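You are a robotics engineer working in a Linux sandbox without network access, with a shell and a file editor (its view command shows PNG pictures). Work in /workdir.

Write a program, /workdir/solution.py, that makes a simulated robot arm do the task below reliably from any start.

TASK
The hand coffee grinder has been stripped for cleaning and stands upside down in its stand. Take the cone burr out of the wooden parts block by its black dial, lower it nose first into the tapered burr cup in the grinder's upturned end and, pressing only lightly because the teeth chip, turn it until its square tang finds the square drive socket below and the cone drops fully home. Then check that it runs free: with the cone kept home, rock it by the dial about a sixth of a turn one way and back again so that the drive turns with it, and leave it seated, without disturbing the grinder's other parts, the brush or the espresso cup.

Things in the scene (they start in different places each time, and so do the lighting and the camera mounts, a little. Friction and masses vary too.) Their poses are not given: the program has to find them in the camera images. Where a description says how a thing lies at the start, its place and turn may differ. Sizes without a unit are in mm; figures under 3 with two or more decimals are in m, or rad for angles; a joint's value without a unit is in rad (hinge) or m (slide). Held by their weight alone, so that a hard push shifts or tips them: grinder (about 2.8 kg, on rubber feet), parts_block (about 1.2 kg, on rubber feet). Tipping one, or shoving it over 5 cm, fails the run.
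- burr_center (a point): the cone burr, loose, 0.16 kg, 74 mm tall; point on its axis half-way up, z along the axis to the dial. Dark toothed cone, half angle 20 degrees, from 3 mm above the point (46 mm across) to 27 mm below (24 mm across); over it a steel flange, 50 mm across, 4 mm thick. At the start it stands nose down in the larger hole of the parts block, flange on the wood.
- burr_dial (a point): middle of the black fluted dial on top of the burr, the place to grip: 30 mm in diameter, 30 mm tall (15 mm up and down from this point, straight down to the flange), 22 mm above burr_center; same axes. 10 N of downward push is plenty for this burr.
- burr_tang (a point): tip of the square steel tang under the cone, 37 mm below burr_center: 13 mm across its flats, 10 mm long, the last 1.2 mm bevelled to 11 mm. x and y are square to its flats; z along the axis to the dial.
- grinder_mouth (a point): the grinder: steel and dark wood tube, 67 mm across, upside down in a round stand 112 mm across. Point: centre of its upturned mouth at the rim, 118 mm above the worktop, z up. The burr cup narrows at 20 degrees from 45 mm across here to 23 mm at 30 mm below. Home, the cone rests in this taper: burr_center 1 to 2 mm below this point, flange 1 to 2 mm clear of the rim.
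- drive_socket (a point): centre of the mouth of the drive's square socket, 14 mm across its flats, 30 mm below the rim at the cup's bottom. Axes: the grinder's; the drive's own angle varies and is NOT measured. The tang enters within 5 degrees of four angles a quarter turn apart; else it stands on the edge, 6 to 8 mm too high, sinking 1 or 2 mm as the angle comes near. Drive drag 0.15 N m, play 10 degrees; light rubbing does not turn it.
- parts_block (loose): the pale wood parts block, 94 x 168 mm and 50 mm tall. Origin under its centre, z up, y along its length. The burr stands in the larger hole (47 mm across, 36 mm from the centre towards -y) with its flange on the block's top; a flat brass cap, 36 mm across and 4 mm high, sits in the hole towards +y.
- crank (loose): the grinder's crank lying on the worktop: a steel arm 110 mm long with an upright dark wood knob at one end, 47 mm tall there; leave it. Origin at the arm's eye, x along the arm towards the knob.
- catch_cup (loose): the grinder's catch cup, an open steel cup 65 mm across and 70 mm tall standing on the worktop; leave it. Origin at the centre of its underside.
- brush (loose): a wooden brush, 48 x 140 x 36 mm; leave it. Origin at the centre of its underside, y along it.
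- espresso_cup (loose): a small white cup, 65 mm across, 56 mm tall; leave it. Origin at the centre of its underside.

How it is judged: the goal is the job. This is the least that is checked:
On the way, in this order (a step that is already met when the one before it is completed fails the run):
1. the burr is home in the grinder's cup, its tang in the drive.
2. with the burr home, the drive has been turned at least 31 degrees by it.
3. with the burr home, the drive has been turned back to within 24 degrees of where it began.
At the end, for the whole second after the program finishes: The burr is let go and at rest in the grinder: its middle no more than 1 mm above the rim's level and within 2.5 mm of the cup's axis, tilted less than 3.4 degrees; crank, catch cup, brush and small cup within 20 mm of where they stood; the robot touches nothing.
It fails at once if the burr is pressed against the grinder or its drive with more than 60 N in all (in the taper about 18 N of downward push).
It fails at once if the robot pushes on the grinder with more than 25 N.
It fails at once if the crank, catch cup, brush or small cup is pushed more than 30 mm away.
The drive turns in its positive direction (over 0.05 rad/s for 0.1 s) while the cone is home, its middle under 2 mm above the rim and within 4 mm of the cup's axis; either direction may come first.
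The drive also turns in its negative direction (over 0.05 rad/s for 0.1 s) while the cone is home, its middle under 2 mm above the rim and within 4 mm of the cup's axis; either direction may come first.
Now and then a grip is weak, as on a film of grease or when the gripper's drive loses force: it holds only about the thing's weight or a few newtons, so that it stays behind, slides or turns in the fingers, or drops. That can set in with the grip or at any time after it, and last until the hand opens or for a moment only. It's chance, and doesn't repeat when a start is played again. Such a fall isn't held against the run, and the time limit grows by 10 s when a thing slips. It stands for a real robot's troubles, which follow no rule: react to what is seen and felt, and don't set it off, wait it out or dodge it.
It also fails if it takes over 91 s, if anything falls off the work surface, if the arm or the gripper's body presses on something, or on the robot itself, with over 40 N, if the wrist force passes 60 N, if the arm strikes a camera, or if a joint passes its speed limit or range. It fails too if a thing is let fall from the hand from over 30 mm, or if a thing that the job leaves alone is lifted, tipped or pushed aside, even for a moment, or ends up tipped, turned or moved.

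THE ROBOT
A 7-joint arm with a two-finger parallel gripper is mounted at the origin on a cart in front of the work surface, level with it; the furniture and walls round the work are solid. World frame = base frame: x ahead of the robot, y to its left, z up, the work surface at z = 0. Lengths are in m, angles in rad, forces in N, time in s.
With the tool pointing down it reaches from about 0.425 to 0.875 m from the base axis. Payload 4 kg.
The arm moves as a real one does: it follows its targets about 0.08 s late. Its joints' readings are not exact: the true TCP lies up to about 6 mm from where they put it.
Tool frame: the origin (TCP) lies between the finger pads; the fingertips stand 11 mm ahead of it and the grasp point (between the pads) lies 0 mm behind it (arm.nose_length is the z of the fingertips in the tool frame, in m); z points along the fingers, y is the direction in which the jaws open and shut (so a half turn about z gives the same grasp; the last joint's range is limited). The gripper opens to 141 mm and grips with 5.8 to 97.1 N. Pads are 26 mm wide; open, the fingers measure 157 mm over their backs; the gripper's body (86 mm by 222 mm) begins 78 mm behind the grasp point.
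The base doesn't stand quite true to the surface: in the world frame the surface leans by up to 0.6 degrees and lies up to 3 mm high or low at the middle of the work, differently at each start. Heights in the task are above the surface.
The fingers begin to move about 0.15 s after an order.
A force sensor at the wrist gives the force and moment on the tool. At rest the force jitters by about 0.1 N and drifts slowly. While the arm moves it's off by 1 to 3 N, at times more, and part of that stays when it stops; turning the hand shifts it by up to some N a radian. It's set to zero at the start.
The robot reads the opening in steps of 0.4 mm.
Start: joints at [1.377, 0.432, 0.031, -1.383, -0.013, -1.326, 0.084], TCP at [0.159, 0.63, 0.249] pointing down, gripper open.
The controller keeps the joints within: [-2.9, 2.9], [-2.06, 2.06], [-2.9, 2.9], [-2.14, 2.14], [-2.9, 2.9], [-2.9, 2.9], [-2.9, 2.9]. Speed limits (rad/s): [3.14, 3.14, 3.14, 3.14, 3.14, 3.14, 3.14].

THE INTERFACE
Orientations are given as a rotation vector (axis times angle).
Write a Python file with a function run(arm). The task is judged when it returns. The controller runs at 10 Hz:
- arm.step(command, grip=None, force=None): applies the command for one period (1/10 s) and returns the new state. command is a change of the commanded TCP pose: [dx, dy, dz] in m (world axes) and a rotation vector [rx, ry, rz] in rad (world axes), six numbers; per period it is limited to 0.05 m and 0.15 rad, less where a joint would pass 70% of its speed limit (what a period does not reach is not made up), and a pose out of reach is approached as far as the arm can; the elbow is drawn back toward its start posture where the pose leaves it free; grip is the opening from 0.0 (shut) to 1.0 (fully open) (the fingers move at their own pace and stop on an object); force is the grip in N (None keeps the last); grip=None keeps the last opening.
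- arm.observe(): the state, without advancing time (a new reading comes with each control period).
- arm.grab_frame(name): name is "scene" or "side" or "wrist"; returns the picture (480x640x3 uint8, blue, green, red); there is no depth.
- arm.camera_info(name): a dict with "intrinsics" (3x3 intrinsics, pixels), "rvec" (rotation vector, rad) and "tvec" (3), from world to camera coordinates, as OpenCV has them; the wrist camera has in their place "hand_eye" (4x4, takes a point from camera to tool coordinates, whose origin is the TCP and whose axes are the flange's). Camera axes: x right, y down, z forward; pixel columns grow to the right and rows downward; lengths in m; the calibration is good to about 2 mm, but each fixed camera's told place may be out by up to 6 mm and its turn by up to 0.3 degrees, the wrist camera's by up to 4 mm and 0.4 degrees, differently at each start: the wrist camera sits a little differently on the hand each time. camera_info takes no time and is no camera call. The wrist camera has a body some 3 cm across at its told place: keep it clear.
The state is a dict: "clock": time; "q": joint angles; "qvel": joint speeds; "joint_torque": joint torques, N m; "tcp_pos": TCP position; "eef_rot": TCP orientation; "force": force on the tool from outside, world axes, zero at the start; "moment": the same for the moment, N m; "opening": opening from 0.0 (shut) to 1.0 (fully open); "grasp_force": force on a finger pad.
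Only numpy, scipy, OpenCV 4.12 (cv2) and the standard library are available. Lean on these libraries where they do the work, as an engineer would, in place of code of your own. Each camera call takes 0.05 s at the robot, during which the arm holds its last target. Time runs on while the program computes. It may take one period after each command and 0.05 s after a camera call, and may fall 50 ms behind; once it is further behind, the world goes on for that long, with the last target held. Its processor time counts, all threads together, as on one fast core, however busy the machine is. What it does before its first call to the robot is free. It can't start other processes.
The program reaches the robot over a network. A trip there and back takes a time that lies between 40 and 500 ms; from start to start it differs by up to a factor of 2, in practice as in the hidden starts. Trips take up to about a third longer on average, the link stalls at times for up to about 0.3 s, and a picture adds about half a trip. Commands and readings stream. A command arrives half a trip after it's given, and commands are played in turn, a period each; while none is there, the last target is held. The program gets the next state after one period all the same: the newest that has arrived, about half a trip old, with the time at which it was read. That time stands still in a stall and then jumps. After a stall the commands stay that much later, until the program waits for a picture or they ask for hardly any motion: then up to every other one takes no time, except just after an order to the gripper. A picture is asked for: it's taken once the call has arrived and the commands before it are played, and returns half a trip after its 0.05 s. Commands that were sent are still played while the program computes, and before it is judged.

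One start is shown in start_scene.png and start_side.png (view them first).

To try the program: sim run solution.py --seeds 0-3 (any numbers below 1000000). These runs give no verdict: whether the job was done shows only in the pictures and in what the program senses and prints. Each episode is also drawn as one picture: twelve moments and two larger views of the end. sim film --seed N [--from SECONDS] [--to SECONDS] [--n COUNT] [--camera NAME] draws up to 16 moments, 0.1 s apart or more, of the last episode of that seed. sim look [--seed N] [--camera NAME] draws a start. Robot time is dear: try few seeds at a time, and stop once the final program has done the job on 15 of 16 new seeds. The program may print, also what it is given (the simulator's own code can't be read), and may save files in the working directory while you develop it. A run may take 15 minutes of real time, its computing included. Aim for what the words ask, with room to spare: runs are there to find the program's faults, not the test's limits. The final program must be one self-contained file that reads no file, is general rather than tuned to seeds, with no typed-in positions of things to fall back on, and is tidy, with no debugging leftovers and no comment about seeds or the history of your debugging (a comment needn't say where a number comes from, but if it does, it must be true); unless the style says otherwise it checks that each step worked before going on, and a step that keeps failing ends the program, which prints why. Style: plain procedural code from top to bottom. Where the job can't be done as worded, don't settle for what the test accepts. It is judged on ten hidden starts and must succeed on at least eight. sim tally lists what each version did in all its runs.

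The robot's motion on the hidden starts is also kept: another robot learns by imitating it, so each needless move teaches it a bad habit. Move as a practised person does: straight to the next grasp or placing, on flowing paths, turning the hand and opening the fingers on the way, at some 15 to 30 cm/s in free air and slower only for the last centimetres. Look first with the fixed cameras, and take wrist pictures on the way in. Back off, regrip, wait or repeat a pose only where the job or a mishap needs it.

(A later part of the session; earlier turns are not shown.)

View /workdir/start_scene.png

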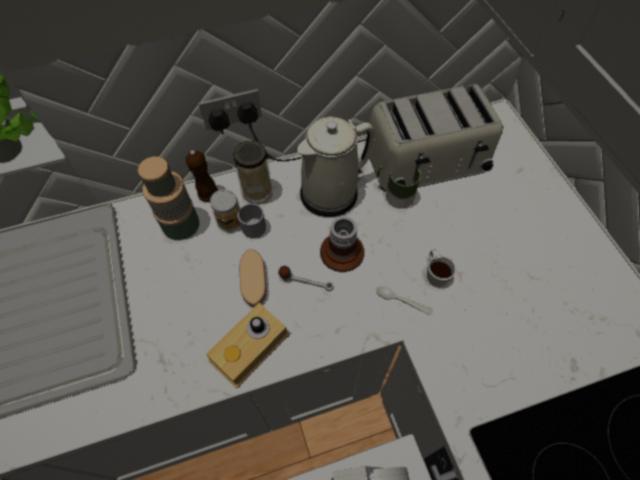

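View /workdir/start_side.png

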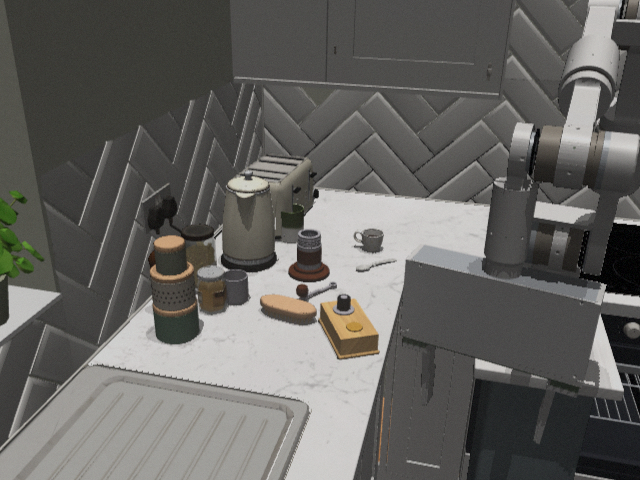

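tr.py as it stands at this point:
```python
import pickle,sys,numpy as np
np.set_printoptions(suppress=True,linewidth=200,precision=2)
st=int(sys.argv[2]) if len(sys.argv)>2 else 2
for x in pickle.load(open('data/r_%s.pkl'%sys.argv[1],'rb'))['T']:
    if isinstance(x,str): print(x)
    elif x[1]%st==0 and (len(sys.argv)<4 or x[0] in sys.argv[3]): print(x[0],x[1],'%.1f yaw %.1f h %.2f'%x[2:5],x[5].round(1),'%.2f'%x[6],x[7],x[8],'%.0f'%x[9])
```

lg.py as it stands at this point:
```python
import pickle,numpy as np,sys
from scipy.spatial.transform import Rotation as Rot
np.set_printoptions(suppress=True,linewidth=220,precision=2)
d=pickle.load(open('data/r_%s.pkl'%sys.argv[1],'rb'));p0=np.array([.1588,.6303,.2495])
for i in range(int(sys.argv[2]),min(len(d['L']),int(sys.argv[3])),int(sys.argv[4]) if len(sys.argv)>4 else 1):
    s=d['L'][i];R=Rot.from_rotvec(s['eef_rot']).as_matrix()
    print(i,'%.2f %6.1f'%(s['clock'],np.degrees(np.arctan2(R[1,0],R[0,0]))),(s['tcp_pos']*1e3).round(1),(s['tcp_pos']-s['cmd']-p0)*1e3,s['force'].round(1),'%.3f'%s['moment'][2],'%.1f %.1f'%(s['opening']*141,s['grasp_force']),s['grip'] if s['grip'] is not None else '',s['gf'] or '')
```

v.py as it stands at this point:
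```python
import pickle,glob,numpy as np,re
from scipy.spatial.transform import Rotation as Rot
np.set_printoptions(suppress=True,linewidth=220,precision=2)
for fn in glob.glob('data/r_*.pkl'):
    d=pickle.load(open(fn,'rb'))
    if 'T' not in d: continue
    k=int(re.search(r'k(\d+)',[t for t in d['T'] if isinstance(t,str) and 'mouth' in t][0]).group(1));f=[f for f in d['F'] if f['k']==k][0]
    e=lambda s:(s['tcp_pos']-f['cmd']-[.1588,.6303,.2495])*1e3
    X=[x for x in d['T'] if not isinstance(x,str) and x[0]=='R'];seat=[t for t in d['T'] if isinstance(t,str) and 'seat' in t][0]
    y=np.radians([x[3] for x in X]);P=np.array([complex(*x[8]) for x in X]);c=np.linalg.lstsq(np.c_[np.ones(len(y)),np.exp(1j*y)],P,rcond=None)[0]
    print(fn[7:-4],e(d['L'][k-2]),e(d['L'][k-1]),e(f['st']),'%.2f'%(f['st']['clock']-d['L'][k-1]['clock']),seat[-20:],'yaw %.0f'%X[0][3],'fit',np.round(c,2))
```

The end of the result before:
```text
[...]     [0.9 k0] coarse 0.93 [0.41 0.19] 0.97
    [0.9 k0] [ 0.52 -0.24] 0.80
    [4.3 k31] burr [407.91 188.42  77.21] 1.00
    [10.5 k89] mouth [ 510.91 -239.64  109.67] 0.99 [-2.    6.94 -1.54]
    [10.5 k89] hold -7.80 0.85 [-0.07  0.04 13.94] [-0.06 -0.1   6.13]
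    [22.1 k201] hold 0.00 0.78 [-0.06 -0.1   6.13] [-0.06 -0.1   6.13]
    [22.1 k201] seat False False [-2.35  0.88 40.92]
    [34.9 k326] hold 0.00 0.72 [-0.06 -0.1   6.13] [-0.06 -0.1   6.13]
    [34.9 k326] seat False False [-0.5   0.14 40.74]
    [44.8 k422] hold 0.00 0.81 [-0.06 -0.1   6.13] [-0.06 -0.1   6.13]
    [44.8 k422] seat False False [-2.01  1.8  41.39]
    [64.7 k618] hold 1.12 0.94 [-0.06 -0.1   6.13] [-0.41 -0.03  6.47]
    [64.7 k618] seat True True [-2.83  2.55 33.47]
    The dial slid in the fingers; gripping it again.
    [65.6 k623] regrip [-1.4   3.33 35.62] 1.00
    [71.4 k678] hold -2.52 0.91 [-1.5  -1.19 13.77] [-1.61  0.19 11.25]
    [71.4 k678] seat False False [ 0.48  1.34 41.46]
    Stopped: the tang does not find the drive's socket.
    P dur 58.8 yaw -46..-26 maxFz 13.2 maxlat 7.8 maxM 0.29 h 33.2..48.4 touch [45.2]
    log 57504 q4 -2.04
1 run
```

```bash
cd /workdir && cp data/r_57504.pkl data/r_slide1.pkl; python tr.py slide1 4 | cut -c1-120; python lg.py slide1 40 104 2; python - <<'E'
import pickle,cv2,numpy as np
d=pickle.load(open('data/r_slide1.pkl','rb'))
F=[f['im'] for f in d['F'] if f['name']=='wrist']
print(len(F))
F=F[2:]
while len(F)%3: F.append(F[0]*0)
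cv2.imwrite('o.png',np.vstack([np.hstack(F[i:i+3]) for i in range(0,len(F),3)]))
E
```

View /workdir/o.png

```text
[0.9 k0] coarse 0.93 [0.41 0.19] 0.97
[0.9 k0] [ 0.52 -0.24] 0.80
[4.3 k31] burr [407.91 188.42  77.21] 1.00
[10.5 k89] mouth [ 510.91 -239.64  109.67] 0.99 [-2.    6.94 -1.54]
[10.5 k89] hold -7.80 0.85 [-0.07  0.04 13.94] [-0.06 -0.1   6.13]
P 108 12.4 yaw -45.7 h 45.81 [-1.   2.1  3.2] 0.01 [-0.01  0.02] [-0.75  1.03] 18
P 112 12.8 yaw -44.7 h 44.46 [-3.   3.2  5.7] -0.00 [-0.21  0.28] [-0.52  0.29] 18
P 116 13.2 yaw -40.5 h 44.48 [-3.1  1.5  1.3] -0.02 [-0.38  0.41] [-0.87 -0.12] 18
P 120 13.6 yaw -39.8 h 44.31 [-3.3  1.4  2.1] -0.02 [-0.6   0.51] [-0.57  0.18] 18
P 124 14.0 yaw -39.1 h 43.91 [-3.8  1.7  3.3] -0.03 [-0.86  0.64] [-0.54  0.47] 18
P 128 14.4 yaw -35.8 h 43.33 [-2.6  0.9  1.9] -0.02 [-1.07  0.73] [-0.79  0.62] 18
P 132 14.8 yaw -33.8 h 42.90 [-3.4  1.2  2.8] -0.02 [-1.29  0.82] [-0.94  0.73] 18
P 136 15.2 yaw -31.3 h 42.31 [-2.8  0.9  2.8] -0.03 [-1.48  0.88] [-1.22  0.83] 18
P 140 15.6 yaw -28.6 h 41.71 [-1.9  1.2  2.6] -0.02 [-1.59  0.93] [-1.45  0.92] 18
P 144 16.0 yaw -26.4 h 41.38 [-2.7  0.7  4.1] -0.03 [-1.69  0.97] [-1.6   0.84] 18
P 148 16.4 yaw -22.8 h 41.24 [-3.9  0.6  6.3] -0.05 [-1.91  1.03] [-1.7   0.66] 18
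P 152 16.8 yaw -16.7 h 41.22 [-3.   0.6  5.5] -0.04 [-2.1   1.07] [-1.96  0.45] 18
P 156 17.2 yaw -10.8 h 41.23 [-1.6  0.7  5.2] -0.03 [-2.2   1.11] [-2.29  0.24] 18
P 160 17.6 yaw -4.9 h 41.25 [-1.8  0.1  4.6] -0.03 [-2.23  1.11] [-2.54  0.04] 18
P 164 18.0 yaw 1.1 h 41.22 [-1.5 -2.3  4.1] -0.03 [-2.26  1.07] [-2.15  0.49] 18
P 168 18.4 yaw 7.0 h 41.15 [-1.  -2.4  4.1] -0.03 [-2.3   0.96] [-1.98  0.88] 18
P 172 18.8 yaw 12.8 h 41.09 [-0.4 -2.1  4.4] -0.03 [-2.31  0.89] [-1.95  0.87] 18
P 176 19.2 yaw 18.7 h 41.04 [-0.7 -2.1  5.7] -0.03 [-2.33  0.82] [-1.86  0.82] 18
P 180 19.6 yaw 24.6 h 41.01 [-0.5 -1.8  6.2] -0.04 [-2.34  0.74] [-1.78  0.71] 18
P 184 20.0 yaw 30.7 h 41.04 [-0.5 -1.2  6. ] -0.02 [-2.34  0.71] [-1.69  0.59] 18
P 188 20.4 yaw 36.7 h 41.07 [ 0.1 -2.2  3.9] -0.02 [-2.35  0.65] [-1.98  0.63] 18
P 192 20.8 yaw 42.5 h 40.99 [ 0.5 -2.   4.4] -0.03 [-2.33  0.58] [-2.25  0.75] 18
P 196 21.2 yaw 48.5 h 40.90 [ 0.6 -1.3  5.3] -0.03 [-2.31  0.56] [-2.33  0.7 ] 18
[22.1 k201] hold 0.00 0.78 [-0.06 -0.1   6.13] [-0.06 -0.1   6.13]
[22.1 k201] seat False False [-2.35  0.88 40.92]
P 204 22.4 yaw 58.6 h 41.09 [ 0.1 -0.4  2.8] -0.01 [ 0.04 -0.03] [-2.6   0.91] 18
P 208 22.8 yaw 56.1 h 40.91 [-0.8 -0.1  5.2] 0.01 [ 0.04 -0.03] [-2.14  1.02] 18
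P 212 23.1 yaw 51.2 h 40.79 [-1.9  0.8  6.9] 0.03 [-0.01 -0.02] [-1.97  0.78] 18
P 216 23.6 yaw 45.2 h 41.05 [-3.8  1.7  7.8] 0.03 [-0.24  0.08] [-0.03  1.  ] 18
P 220 23.9 yaw 39.3 h 41.30 [-2.1  0.7  4.3] 0.02 [-0.45  0.15] [-0.28  1.49] 18
P 224 24.4 yaw 33.7 h 41.41 [-0.6  0.3  1.3] 0.01 [-0.45  0.15] [-0.84  2.06] 18
P 228 24.8 yaw 33.2 h 41.17 [-4.7  3.4  8.4] 0.06 [-0.59  0.24] [-0.63  1.56] 18
P 232 25.1 yaw 29.8 h 41.19 [-4.8  3.7  7.9] 0.07 [-1.12  0.67] [-0.31  1.7 ] 18
P 236 25.6 yaw 29.3 h 41.25 [-3.3  2.   6. ] 0.02 [-1.38  0.83] [-0.39  1.72] 18
P 240 25.9 yaw 32.2 h 41.27 [0.  1.2 1.9] 0.02 [-1.43  0.87] [-1.38  0.79] 18
P 244 26.4 yaw 33.9 h 41.19 [-0.8  2.4  3.8] 0.02 [-1.47  1.  ] [-1.25  0.14] 18
P 248 26.8 yaw 35.7 h 41.18 [-2.   0.6  6.9] -0.02 [-1.5   1.03] [-0.56  0.53] 18
P 252 27.1 yaw 38.7 h 41.25 [ 0.2 -0.7  3.1] -0.02 [-1.51  1.04] [-1.15  0.17] 18
P 256 27.5 yaw 40.9 h 41.22 [ 1.1 -1.1  2.4] -0.01 [-1.51  1.03] [-1.66 -0.15] 18
P 260 27.9 yaw 42.4 h 41.26 [ 0.2 -1.2  1.7] -0.01 [-1.48  1.  ] [-1.95  0.58] 18
P 264 28.4 yaw 42.9 h 41.21 [-0.9 -2.1  3.3] -0.02 [-1.49  0.96] [-1.39  1.08] 18
P 268 28.8 yaw 44.5 h 40.94 [-0.1 -1.6  6.5] -0.03 [-1.49  0.94] [-1.56  0.85] 18
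P 272 29.1 yaw 46.8 h 40.89 [-0.4 -0.7  7.3] -0.03 [-1.49  0.94] [-1.75  0.31] 18
P 276 29.6 yaw 49.6 h 40.89 [-0.7 -2.   8. ] -0.04 [-1.51  0.9 ] [-1.13  0.82] 18
P 280 29.9 yaw 52.3 h 40.90 [-0.1 -1.5  8.2] -0.03 [-1.51  0.88] [-1.25  0.58] 18
P 284 30.4 yaw 55.1 h 40.82 [-0.3 -1.   9. ] -0.03 [-1.51  0.88] [-1.45 -0.11] 18
P 288 30.8 yaw 57.8 h 40.85 [-0.4 -1.6  9.1] -0.03 [-1.52  0.87] [-0.94  0.33] 18
P 292 31.1 yaw 60.6 h 41.03 [-0.3 -2.1  6.5] -0.02 [-1.53  0.82] [-0.59  0.71] 18
P 296 31.6 yaw 63.4 h 41.15 [ 1.5 -0.8  2.5] -0.01 [-1.48  0.74] [-1.72  0.77] 18
P 300 31.9 yaw 65.2 h 41.24 [ 1.  -0.7  1. ] -0.01 [-1.44  0.72] [-2.45  1.03] 18
P 304 32.4 yaw 65.6 h 41.27 [-0.4 -0.6  0.9] 0.00 [-1.44  0.72] [-2.12  1.3 ] 18
P 308 32.8 yaw 65.6 h 41.34 [-0.8  0.1  1. ] 0.01 [-1.44  0.72] [-1.51  1.34] 18
P 312 33.1 yaw 65.8 h 40.86 [-0.1 -0.3  8.2] 0.00 [-1.44  0.72] [-1.54  0.95] 18
P 316 33.5 yaw 67.5 h 40.70 [-1.5 -0.1 10.3] -0.01 [-1.47  0.72] [-1.12  0.65] 18
P 320 34.0 yaw 69.7 h 40.65 [-1.2  0.2 10.6] -0.02 [-1.49  0.72] [-0.96  0.41] 18
P 324 34.4 yaw 72.6 h 40.78 [ 0.2 -0.   8.5] -0.02 [-1.49  0.72] [-0.73  0.27] 18
[34.9 k326] hold 0.00 0.72 [-0.06 -0.1   6.13] [-0.06 -0.1   6.13]
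[34.9 k326] seat False False [-0.5   0.14 40.74]
P 328 35.1 yaw 75.0 h 40.74 [-0.  -0.3  8.9] -0.02 [0. 0.] [-0.5   0.14] 18
P 332 35.5 yaw 72.9 h 40.82 [-1.1  0.1  8.1] 0.01 [0. 0.] [-0.51  0.29] 18
P 336 35.9 yaw 67.3 h 41.07 [ 0.1 -0.4  4.3] 0.02 [0. 0.] [-1.3   0.77] 18
P 340 36.3 yaw 61.3 h 40.90 [-2.8  2.8  6.9] 0.04 [-0.08  0.08] [-1.01 -0.53] 18
P 344 36.7 yaw 55.1 h 41.20 [-3.2  0.6  6.6] 0.03 [-0.41  0.23] [0.4  0.61] 18
P 348 37.1 yaw 49.2 h 41.15 [-1.1 -0.1  6.8] 0.02 [-0.48  0.24] [-0.39  0.95] 18
P 352 37.5 yaw 43.7 h 41.24 [1.5 0.7 3.1] 0.01 [-0.48  0.24] [-1.55  0.46] 18
P 356 37.9 yaw 38.5 h 41.42 [-4.7  2.6  7.5] 0.02 [-0.62  0.34] [-0.43 -0.77] 18
P 360 38.3 yaw 34.1 h 41.40 [-3.2  0.1  4.9] 0.02 [-0.87  0.39] [-0.08  0.45] 18
P 364 38.7 yaw 29.6 h 41.17 [-1.1  0.1  6.5] 0.02 [-0.91  0.4 ] [-0.92  0.69] 18
P 368 39.1 yaw 23.7 h 41.28 [-1.3  3.3  4.7] 0.04 [-0.95  0.47] [-1.46 -0.05] 18
P 372 39.5 yaw 18.1 h 41.40 [-3.   2.7  3.4] 0.04 [-1.23  0.83] [-0.44  1.07] 18
P 376 39.9 yaw 13.0 h 41.20 [-2.4  1.1  6.6] 0.02 [-1.41  0.9 ] [-0.88  1.92] 18
P 380 40.3 yaw 8.7 h 41.11 [-1.   3.5  7.3] 0.04 [-1.49  1.04] [-1.59  1.48] 18
P 384 40.7 yaw 2.8 h 41.35 [-3.7  4.4  6.4] 0.07 [-1.73  1.4 ] [-0.57  1.11] 18
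P 388 41.1 yaw -3.1 h 41.51 [-3.1  1.3  2.4] 0.02 [-1.94  1.57] [-0.42  2.32] 18
P 392 41.5 yaw -6.2 h 41.14 [1.5 1.7 3.8] 0.02 [-1.93  1.6 ] [-2.7   2.11] 18
P 396 41.9 yaw -10.9 h 41.39 [0.3 0.8 2.4] 0.01 [-1.87  1.73] [-3.13  0.06] 18
P 400 42.3 yaw -14.9 h 41.42 [-2.9  1.3  5. ] 0.00 [-2.02  1.87] [-1.31  0.57] 18
P 404 42.7 yaw -19.9 h 41.11 [-1.3  0.4  8. ] 0.02 [-2.11  1.89] [-1.67  1.68] 18
P 408 43.1 yaw -25.5 h 41.14 [0.1 1.4 5.1] 0.03 [-2.11  1.89] [-2.03  2.05] 18
P 412 43.5 yaw -31.6 h 41.43 [-1.6  3.2  5.1] 0.04 [-2.13  2.02] [-1.21  1.05] 18
P 416 43.9 yaw -36.4 h 41.21 [-2.4  0.8  7.6] 0.02 [-2.25  2.09] [-0.73  2.42] 18
P 420 44.3 yaw -40.3 h 41.13 [1.  2.6 6.5] 0.04 [-2.24  2.14] [-1.45  2.69] 18
[44.8 k422] hold 0.00 0.81 [-0.06 -0.1   6.13] [-0.06 -0.1   6.13]
[44.8 k422] seat False False [-2.01  1.8  41.39]
P 424 45.0 yaw -45.9 h 41.45 [0.2 0.6 0.1] 0.01 [0. 0.] [-2.21  1.69] 18
P 428 45.4 yaw -46.1 h 41.28 [-4.8  4.3 12.6] -0.04 [-0.3   0.31] [-0.77  0.6 ] 18
P 432 45.8 yaw -47.8 h 41.38 [0.9 2.9 2.2] 0.03 [-0.48  0.53] [-1.17  0.79] 18
P 436 46.2 yaw -49.7 h 41.49 [-1.   6.3  5.9] 0.03 [-0.45  1.  ] [-1.26 -0.17] 18
P 440 46.6 yaw -52.3 h 41.67 [-4.   1.3  0. ] -0.04 [-0.65  1.28] [0.   0.32] 18
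P 444 47.0 yaw -52.5 h 41.28 [-0.2 -0.2  2.9] -0.00 [-0.86  1.35] [-0.69  1.37] 18
P 448 47.4 yaw -53.2 h 41.22 [1.9 1.2 2.9] 0.12 [-0.84  1.36] [-1.58  1.5 ] 18
P 452 47.8 yaw -54.8 h 41.26 [-4.9  2.1  7.6] -0.06 [-0.99  1.44] [-1.32 -0.15] 18
P 456 48.2 yaw -54.0 h 41.09 [-1.9  0.8  6.7] -0.02 [-1.37  1.61] [-1.56  0.19] 18
P 460 48.6 yaw -50.8 h 41.22 [0.8 0.1 2.4] 0.00 [-1.37  1.61] [-3.48  1.18] 18
P 464 49.0 yaw -48.5 h 41.49 [ 0.4 -0.3  0.1] 0.00 [-1.37  1.61] [-2.59  0.85] 18
P 468 49.4 yaw -47.9 h 41.36 [-3.   1.   5.1] -0.03 [-1.48  1.64] [-0.52  0.27] 18
P 472 49.8 yaw -46.1 h 41.07 [-1.  -1.5  5.6] -0.03 [-1.66  1.66] [-1.51  1.13] 18
P 476 50.2 yaw -42.9 h 41.02 [ 0.9 -0.2  5.5] -0.01 [-1.66  1.66] [-2.49  1.14] 18
P 480 50.6 yaw -40.5 h 41.27 [-1.7  0.3  3.2] -0.01 [-1.67  1.66] [-1.15  0.25] 18
P 484 51.0 yaw -40.1 h 41.00 [-2.9 -1.   8. ] -0.02 [-1.79  1.64] [-0.65  0.63] 18
P 488 51.4 yaw -37.2 h 40.98 [0.2 0.  6.5] -0.02 [-1.82  1.61] [-2.31  0.89] 18
P 492 51.8 yaw -34.4 h 41.23 [-1.5  0.8  3.9] -0.02 [-1.83  1.62] [-1.24  0.02] 18
P 496 52.2 yaw -32.2 h 41.18 [-5.3  2.3  7.5] -0.07 [-2.24  1.78] [-0.35 -0.26] 18
P 500 52.6 yaw -29.3 h 41.08 [-0.6 -1.1  4.7] -0.02 [-2.34  1.79] [-1.98  0.96] 18
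P 504 53.0 yaw -26.2 h 41.11 [ 1.8 -1.1  2.3] 0.00 [-2.29  1.76] [-4.08  1.99] 18
P 508 53.4 yaw -25.6 h 41.20 [-1.7  0.5  3. ] -0.00 [-2.3   1.76] [-1.36  0.24] 18
P 512 53.8 yaw -25.1 h 41.00 [-1.1 -2.1  8.4] -0.02 [-2.39  1.73] [0.26 1.32] 18
P 516 54.2 yaw -22.4 h 40.96 [0.7 0.2 7.7] -0.01 [-2.4   1.69] [-0.94  1.08] 18
P 520 54.6 yaw -19.5 h 41.29 [0.1 0.1 2.6] -0.01 [-2.4   1.69] [-0.59  0.6 ] 18
P 524 55.0 yaw -18.1 h 41.33 [-0.8 -0.1  2.4] -0.02 [-2.4   1.69] [-0.05  0.49] 18
P 528 55.4 yaw -16.6 h 41.00 [ 1.2 -2.5  4.9] -0.02 [-2.39  1.63] [-1.91  1.56] 18
P 532 55.8 yaw -13.7 h 40.81 [ 1.5 -1.1  1.9] 0.00 [-2.32  1.56] [-4.78  2.31] 18
P 536 56.2 yaw -12.1 h 40.68 [-2.   2.3  5.5] -0.01 [-2.38  1.63] [-1.75  1.  ] 18
P 540 56.6 yaw -10.1 h 40.33 [-0.9  0.5  8.3] -0.02 [-2.43  1.64] [-0.46  1.19] 18
P 544 57.0 yaw -7.0 h 40.31 [0.3 0.2 6.8] -0.03 [-2.43  1.64] [-1.81  1.61] 18
P 548 57.4 yaw -4.3 h 40.83 [-0.9  2.6  5.5] -0.01 [-2.42  1.76] [-1.39 -0.19] 18
P 552 57.8 yaw -1.9 h 40.90 [-1.9  0.5  5.1] -0.02 [-2.48  1.82] [ 0.1  -0.15] 18
P 556 58.2 yaw 0.9 h 40.79 [ 0.1 -1.7  5.7] -0.02 [-2.48  1.81] [-1.88  0.5 ] 18
P 560 58.6 yaw 4.2 h 40.90 [ 2.7 -1.7  3.4] 0.00 [-2.35  1.7 ] [-4.41  0.9 ] 18
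P 564 59.0 yaw 5.9 h 40.76 [-2.   0.6  3.9] -0.01 [-2.37  1.71] [-1.97  1.37] 18
P 568 59.4 yaw 7.1 h 40.23 [-1.  -2.2  6.4] -0.02 [-2.42  1.68] [-0.18  1.67] 18
P 572 59.8 yaw 10.2 h 39.37 [ 2.9 -1.1 -0.6] -0.01 [-2.31  1.57] [-2.96  3.56] 18
P 576 60.2 yaw 10.3 h 39.26 [1.6 2.8 2.1] 0.01 [-2.18  1.6 ] [-3.1   1.68] 18
P 580 60.6 yaw 10.2 h 38.08 [-1.5  4.4  2.2] -0.00 [-2.33  2.21] [-0.91  1.77] 18
P 584 61.0 yaw 10.5 h 36.09 [0.  3.7 2.6] 0.02 [-2.43  2.9 ] [-1.68  1.86] 18
P 588 61.4 yaw 10.3 h 35.80 [0.7 1.9 1.2] 0.01 [-2.39  3.12] [-2.18  2.12] 18
P 592 61.8 yaw 10.3 h 35.79 [0.6 0.4 0.4] 0.01 [-2.39  3.12] [-2.07  2.33] 18
P 596 62.2 yaw 10.3 h 35.85 [ 0.3 -0.4  0.1] -0.00 [-2.39  3.12] [-2.3   2.61] 18
P 600 62.6 yaw 10.3 h 35.31 [ 0.2 -0.3  0.3] 0.01 [-2.39  3.12] [-2.58  3.16] 18
P 604 63.0 yaw 10.3 h 34.32 [ 0.7 -0.8  1.6] -0.00 [-2.39  3.12] [-2.71  2.95] 18
P 608 63.4 yaw 10.3 h 33.80 [ 1.2 -1.3  2.5] -0.01 [-2.35  3.08] [-2.68  2.75] 18
P 612 63.8 yaw 10.3 h 33.36 [ 1.  -1.1  3.1] -0.00 [-2.35  3.08] [-2.56  2.64] 18
P 616 64.2 yaw 10.3 h 33.16 [ 0.9 -0.9  4.4] -0.00 [-2.35  3.08] [-2.52  2.58] 18
[64.7 k618] hold 1.12 0.94 [-0.06 -0.1   6.13] [-0.41 -0.03  6.47]
[64.7 k618] seat True True [-2.83  2.55 33.47]
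[65.6 k623] regrip [-1.4   3.33 35.62] 1.00
P 644 67.7 yaw -26.0 h 43.92 [1.  1.9 9.5] -0.02 [0.02 0.03] [-0.02 -0.05] 18
P 648 68.1 yaw -25.0 h 43.83 [-0.1  0.6 10.6] -0.29 [0.02 0.06] [0.06 0.08] 18
P 652 68.5 yaw -23.5 h 44.83 [ 4.3 -2.2 -2. ] 0.00 [ 0.16 -0.03] [-0.8   0.53] 18
P 656 68.9 yaw -24.0 h 44.76 [3.8 2.2 1.1] -0.03 [ 0.59 -0.03] [-0.68 -0.02] 18
P 660 69.3 yaw -24.1 h 44.76 [-2.8  3.2  5.7] -0.07 [0.59 0.18] [ 0.67 -0.48] 18
P 664 69.7 yaw -24.9 h 43.98 [-1.6  0.4  5.7] 0.06 [0.35 0.29] [0.28 0.17] 18
P 668 70.1 yaw -27.3 h 44.00 [3.2 0.  4.3] 0.13 [0.44 0.28] [-0.25  0.08] 18
P 672 70.5 yaw -26.0 h 44.11 [1.6 2.8 1.5] -0.07 [0.73 0.52] [-0.03 -0.21] 18
P 676 70.9 yaw -25.9 h 44.03 [-4.1  1.8  6.4] 0.07 [0.41 0.79] [0.45 0.04] 18
[71.4 k678] hold -2.52 0.91 [-1.5  -1.19 13.77] [-1.61  0.19 11.25]
[71.4 k678] seat False False [ 0.48  1.34 41.46]
40 5.36   25.0 [407.8 188.3  69. ] [-0.08 -0.09  5.66] [ 0.8 -1.  -0.2] -0.009 59.1 0.0  
42 5.54   25.0 [407.9 188.4  64. ] [-0.01 -0.03  0.74] [ 0.8 -1.2 -0.8] -0.012 59.1 0.0 0.0 18.0
44 5.75   25.0 [408.  188.5  63.3] [0.09 0.06 0.08] [ 0.7 -1.  -0.2] -0.008 59.1 0.0 0.0 18.0
46 5.96   25.0 [408.  188.5  63.3] [0.06 0.05 0.06] [ 0.6 -1.2 -0.3] -0.012 39.2 0.0 0.0 18.0
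48 6.15   25.0 [408.  188.4  63.3] [ 0.08 -0.    0.06] [ 0.8 -1.1 -0.5] -0.009 29.7 18.0 0.0 18.0
50 6.35   25.0 [408.  188.4  63.3] [ 0.08 -0.01 -2.59] [ 0.8 -1.1 -0.5] -0.007 29.7 18.0  
52 6.56   24.9 [407.7 188.4  63.3] [ -0.28   0.16 -20.24] [ 1.7 -1.  -0.7] -0.008 29.7 18.0  
54 6.75   23.0 [404.6 187.5  73.7] [ -4.5    3.45 -48.34] [ 0.9 -0.3 -1.8] -0.016 29.7 18.0  
56 6.96   18.1 [406.1 186.  108.3] [-11.37  32.56 -55.55] [ 0.5  0.1 -2.4] -0.007 29.7 18.0  
58 7.15   11.5 [411.4 169.8 150.3] [-19.98  67.27 -32.86] [ 2.1  0.1 -3.4] -0.006 29.7 18.0  
60 7.32    4.6 [422.2 131.5 173.7] [-23.8   82.87 -17.97] [-0.6 -1.5 -0.7] -0.022 29.7 18.0  
62 7.55   -4.6 [437.8  69.9 188.2] [-23.11  75.64  -7.49] [ 1.2 -6.8 -2.6] -0.025 29.7 18.0  
64 7.75  -11.0 [451.2  31.2 193.6] [-24.53  91.37  -3.74] [-0.1 -1.7 -1.1] -0.006 29.7 18.0  
66 7.96  -19.8 [466.8 -27.  196.7] [-22.76  83.88  -0.95] [-1.  -1.8 -0.8] -0.011 29.7 18.0  
68 8.15  -27.6 [481.1 -77.8 197.6] [-19.55  73.84   0.4 ] [-0.1 -2.2 -1.2] -0.009 29.7 18.0  
70 8.35  -35.2 [ 493.1 -128.4  197.9] [-14.94  50.5    1.24] [ 0.9 -2.2 -1.1] -0.011 29.7 18.0  
72 8.55  -40.7 [ 502.5 -164.3  197.4] [-9.31 28.35  1.08] [ 0.6 -2.8 -2.2] -0.022 29.7 18.0  
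74 8.75  -44.0 [ 508.7 -185.3  196.8] [-4.18 11.12  0.61] [-0.6 -2.4 -2.3] -0.010 29.7 18.0  
76 8.95  -45.4 [ 512.1 -194.3  196.2] [-0.81  2.27  0.02] [-0.2 -2.4 -1.4] -0.018 29.7 18.0  
78 9.15  -45.7 [ 513.3 -196.1  194.7] [ 0.41  0.53 -1.47] [-0.2 -2.3 -1.9] -0.013 29.7 18.0  
80 9.35  -45.6 [ 514.3 -196.2  196.5] [1.39 0.38 0.26] [-1.1 -2.  -1.8] -0.016 29.7 18.0  
82 9.55  -45.6 [ 513.7 -195.6  196.4] [0.78 0.96 0.17] [-0.9 -2.2 -1.6] -0.015 29.7 18.0  
84 9.75  -45.5 [ 513.6 -195.1  196.3] [0.67 1.52 0.09] [-0.4 -2.2 -1.5] -0.014 29.7 18.0  
86 9.95  -45.6 [ 513.3 -195.5  196.2] [0.42 1.08 0.03] [-0.6 -2.4 -1.4] -0.012 29.7 18.0  
88 10.14  -45.7 [ 513.  -196.4  196.2] [0.06 0.21 0.01] [-0.8 -1.9 -1.6] -0.011 29.7 18.0  
90 10.72  -45.7 [ 512.9 -196.7  196.2] [0.1  3.25 0.02] [-0.6 -2.4 -1.9] -0.015 29.7 18.0  
92 10.93  -45.7 [ 512.8 -198.3  196.1] [ 0.68 17.43  0.92] [-0.7 -1.6 -1.4] -0.007 29.7 18.0  
94 11.12  -45.8 [ 509.6 -210.1  195.9] [-1.68 22.77  7.62] [-0.2 -1.4 -2. ] -0.009 29.7 18.0  
96 11.32  -45.8 [ 510.2 -229.1  191.6] [-0.84  9.79 18.1 ] [-1.4 -2.2 -2. ] -0.009 29.7 18.0  
98 11.52  -46.1 [ 512.  -243.3  179.4] [ 0.98 -3.76 17.95] [-0.9 -3.4 -1.5] -0.020 29.7 18.0  
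100 11.72  -45.8 [ 511.9 -240.3  164.7] [ 0.84 -0.68 10.4 ] [-0.9 -1.7 -2.1] -0.013 29.7 18.0  
102 11.91  -45.5 [ 512.3 -237.7  156.2] [1.28 1.87 4.77] [ 0.  -2.3 -2. ] -0.017 29.7 18.0  
9
```

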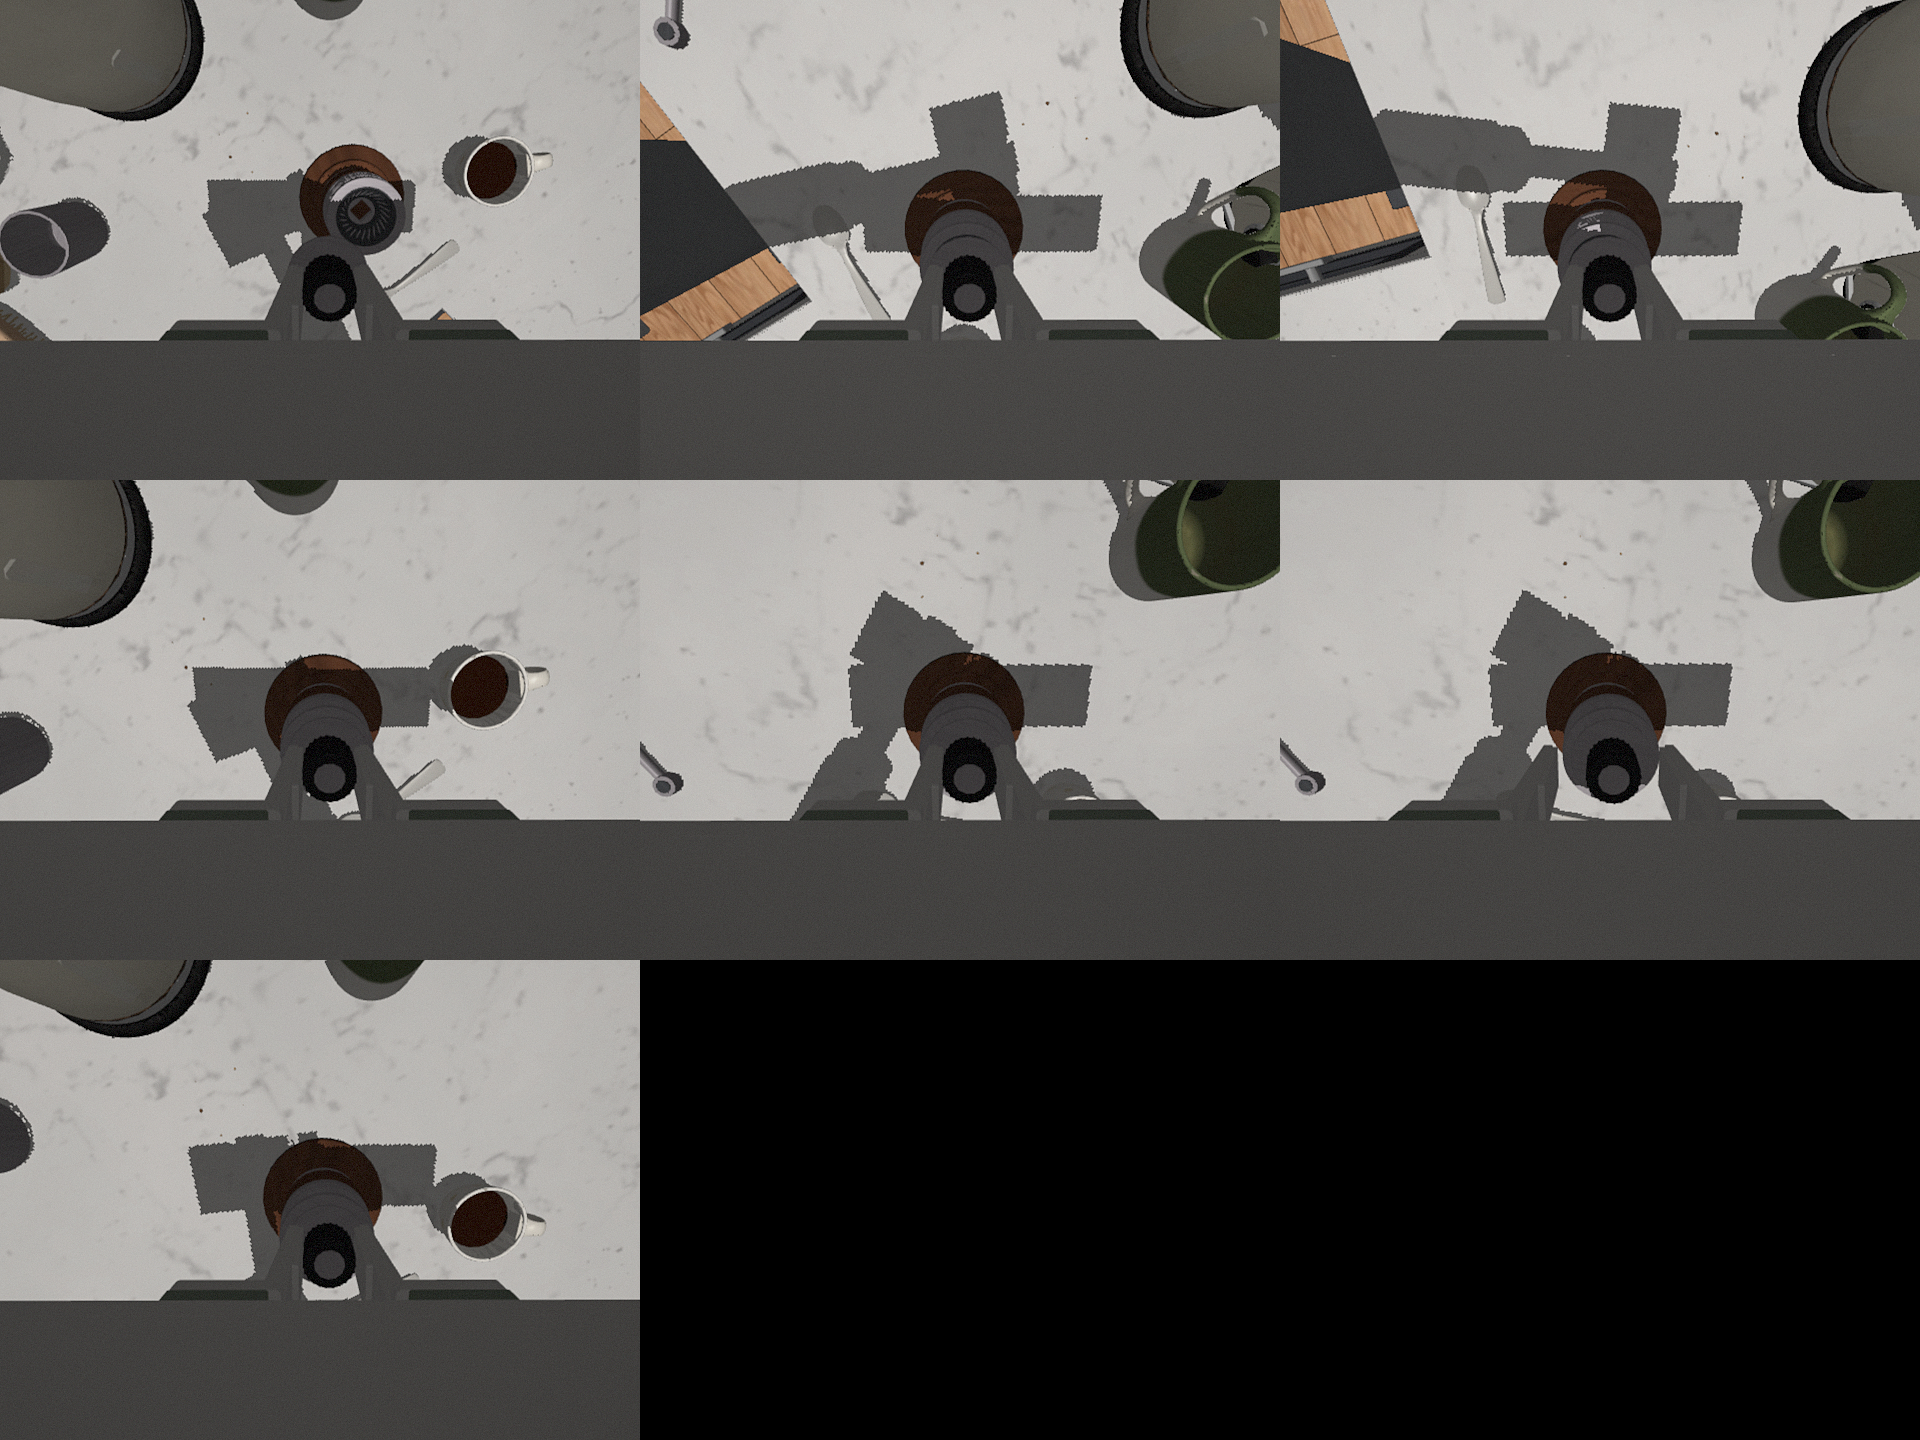

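```bash
cd /workdir && cat > an.py <<'E'
import pickle,glob,numpy as np,cv2
np.set_printoptions(suppress=True,linewidth=220,precision=2)
exec(open('src.py').read())
def dbg(*a):pass
class FA:
    def __init__(s,f): s.f=f
    def camera_info(s,n): return s.f['info']
    def grab_frame(s,n): return s.f['im']
def loadlog(t):
    d=pickle.load(open(t,'rb'));W=[f for f in d['F'] if f['name']=='wrist']
    he,_=calibrate_wrist(FA(W[0]));return d,W,he
def toolview(f,he):
    # frame: tool origin, world-like axes (z up), x along tool x
    return make_view(f['im'],f['info']['intrinsics'],pose_matrix([np.pi,0,0],[0,0,0])@he)
E
cat > a1.py <<'E'
exec(open('an.py').read())
for t in sorted(glob.glob('data/r_*.pkl')):
    d,W,he=loadlog(t)
    for i,f in enumerate(W[1:]):
        if f['st']['opening']<0.25:
            v=toolview(f,he);top,found=see_dial(v,np.array([0,0,.014]),0.008)
            print(t,i+1,top*1e3,'%.2f'%found,on_axis(v,top,np.zeros(3))[2]*1e3//.1/10)
print(v['eye'])
E
python a1.py; python - <<'E'
import pickle,cv2,numpy as np
o=[]
for t in ['slide1','64260','71186']:
    d=pickle.load(open('/workdir/data/r_%s.pkl'%t,'rb'))
    F=[f['im'] for f in d['F'] if f['name']=='wrist']
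    o.append(np.hstack([cv2.resize(np.clip(F[i][190:350,240:420]*2.0,0,255).astype('uint8'),None,fx=3.5,fy=3.5,interpolation=cv2.INTER_CUBIC) for i in (2,3,-1)]))
cv2.imwrite('/workdir/o.png',np.vstack(o))
E
```

View /workdir/o.png

```text
data/r_106004.pkl 2 [-0.29 -0.12 14.79] 1.00 15.4
data/r_106004.pkl 3 [-0.31 -0.05 14.7 ] 0.96 15.3
data/r_57504.pkl 2 [ 2.26  0.08 11.47] 0.83 6.2
data/r_57504.pkl 3 [ 1.7   0.12 10.33] 0.98 6.4
data/r_57504.pkl 4 [ 1.88  0.11 10.8 ] 0.96 6.4
data/r_57504.pkl 5 [ 1.52  0.04 10.03] 1.00 6.5
data/r_57504.pkl 6 [0.53 0.05 8.62] 0.93 7.4
data/r_57504.pkl 8 [-4.34 -0.04  5.28] 0.93 14.7
data/r_60995.pkl 2 [-0.14 -0.12 14.98] 0.96 15.2
data/r_60995.pkl 3 [-0.23 -0.07 14.67] 0.93 15.1
data/r_64260.pkl 2 [-0.71 -0.02 12.97] 0.96 14.4
data/r_64260.pkl 3 [-0.76  0.04 12.87] 0.96 14.5
data/r_66106.pkl 2 [-0.93  0.01 12.74] 1.00 14.7
data/r_66106.pkl 3 [-0.98  0.16 12.63] 0.98 14.6
data/r_70985.pkl 2 [-0.28 -0.08 14.11] 0.96 14.7
data/r_70985.pkl 3 [-0.53 -0.05 13.57] 0.93 14.7
data/r_71186.pkl 2 [ 0.1  -0.14 15.34] 0.98 15.1
data/r_71186.pkl 3 [-0.14 -0.1  14.64] 0.96 14.9
data/r_78695.pkl 2 [ 0.26 -0.03 14.86] 0.93 14.3
data/r_78695.pkl 3 [-0.09 -0.02 14.19] 0.91 14.3
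data/r_80602.pkl 2 [-0.48  0.06 13.87] 0.98 14.9
data/r_80602.pkl 3 [-0.3   0.14 14.25] 0.98 14.8
data/r_81555.pkl 2 [-0.23 -0.06 14.25] 1.00 14.7
data/r_81555.pkl 3 [-0.34 -0.05 14.03] 0.94 14.8
data/r_87332.pkl 3 [-0.48 -0.06 13.56] 0.87 14.6
data/r_87332.pkl 4 [-0.55 -0.07 13.55] 0.89 14.7
data/r_94970.pkl 2 [-0.72 -0.16 12.78] 0.98 14.4
data/r_94970.pkl 3 [-0.88 -0.16 12.41] 0.98 14.4
data/r_slide1.pkl 2 [ 2.26  0.08 11.47] 0.83 6.2
data/r_slide1.pkl 3 [ 1.7   0.12 10.33] 0.98 6.4
data/r_slide1.pkl 4 [ 1.88  0.11 10.8 ] 0.96 6.4
data/r_slide1.pkl 5 [ 1.52  0.04 10.03] 1.00 6.5
data/r_slide1.pkl 6 [0.53 0.05 8.62] 0.93 7.4
data/r_slide1.pkl 8 [-4.34 -0.04  5.28] 0.93 14.7
[0.08 0.01 0.18]
```

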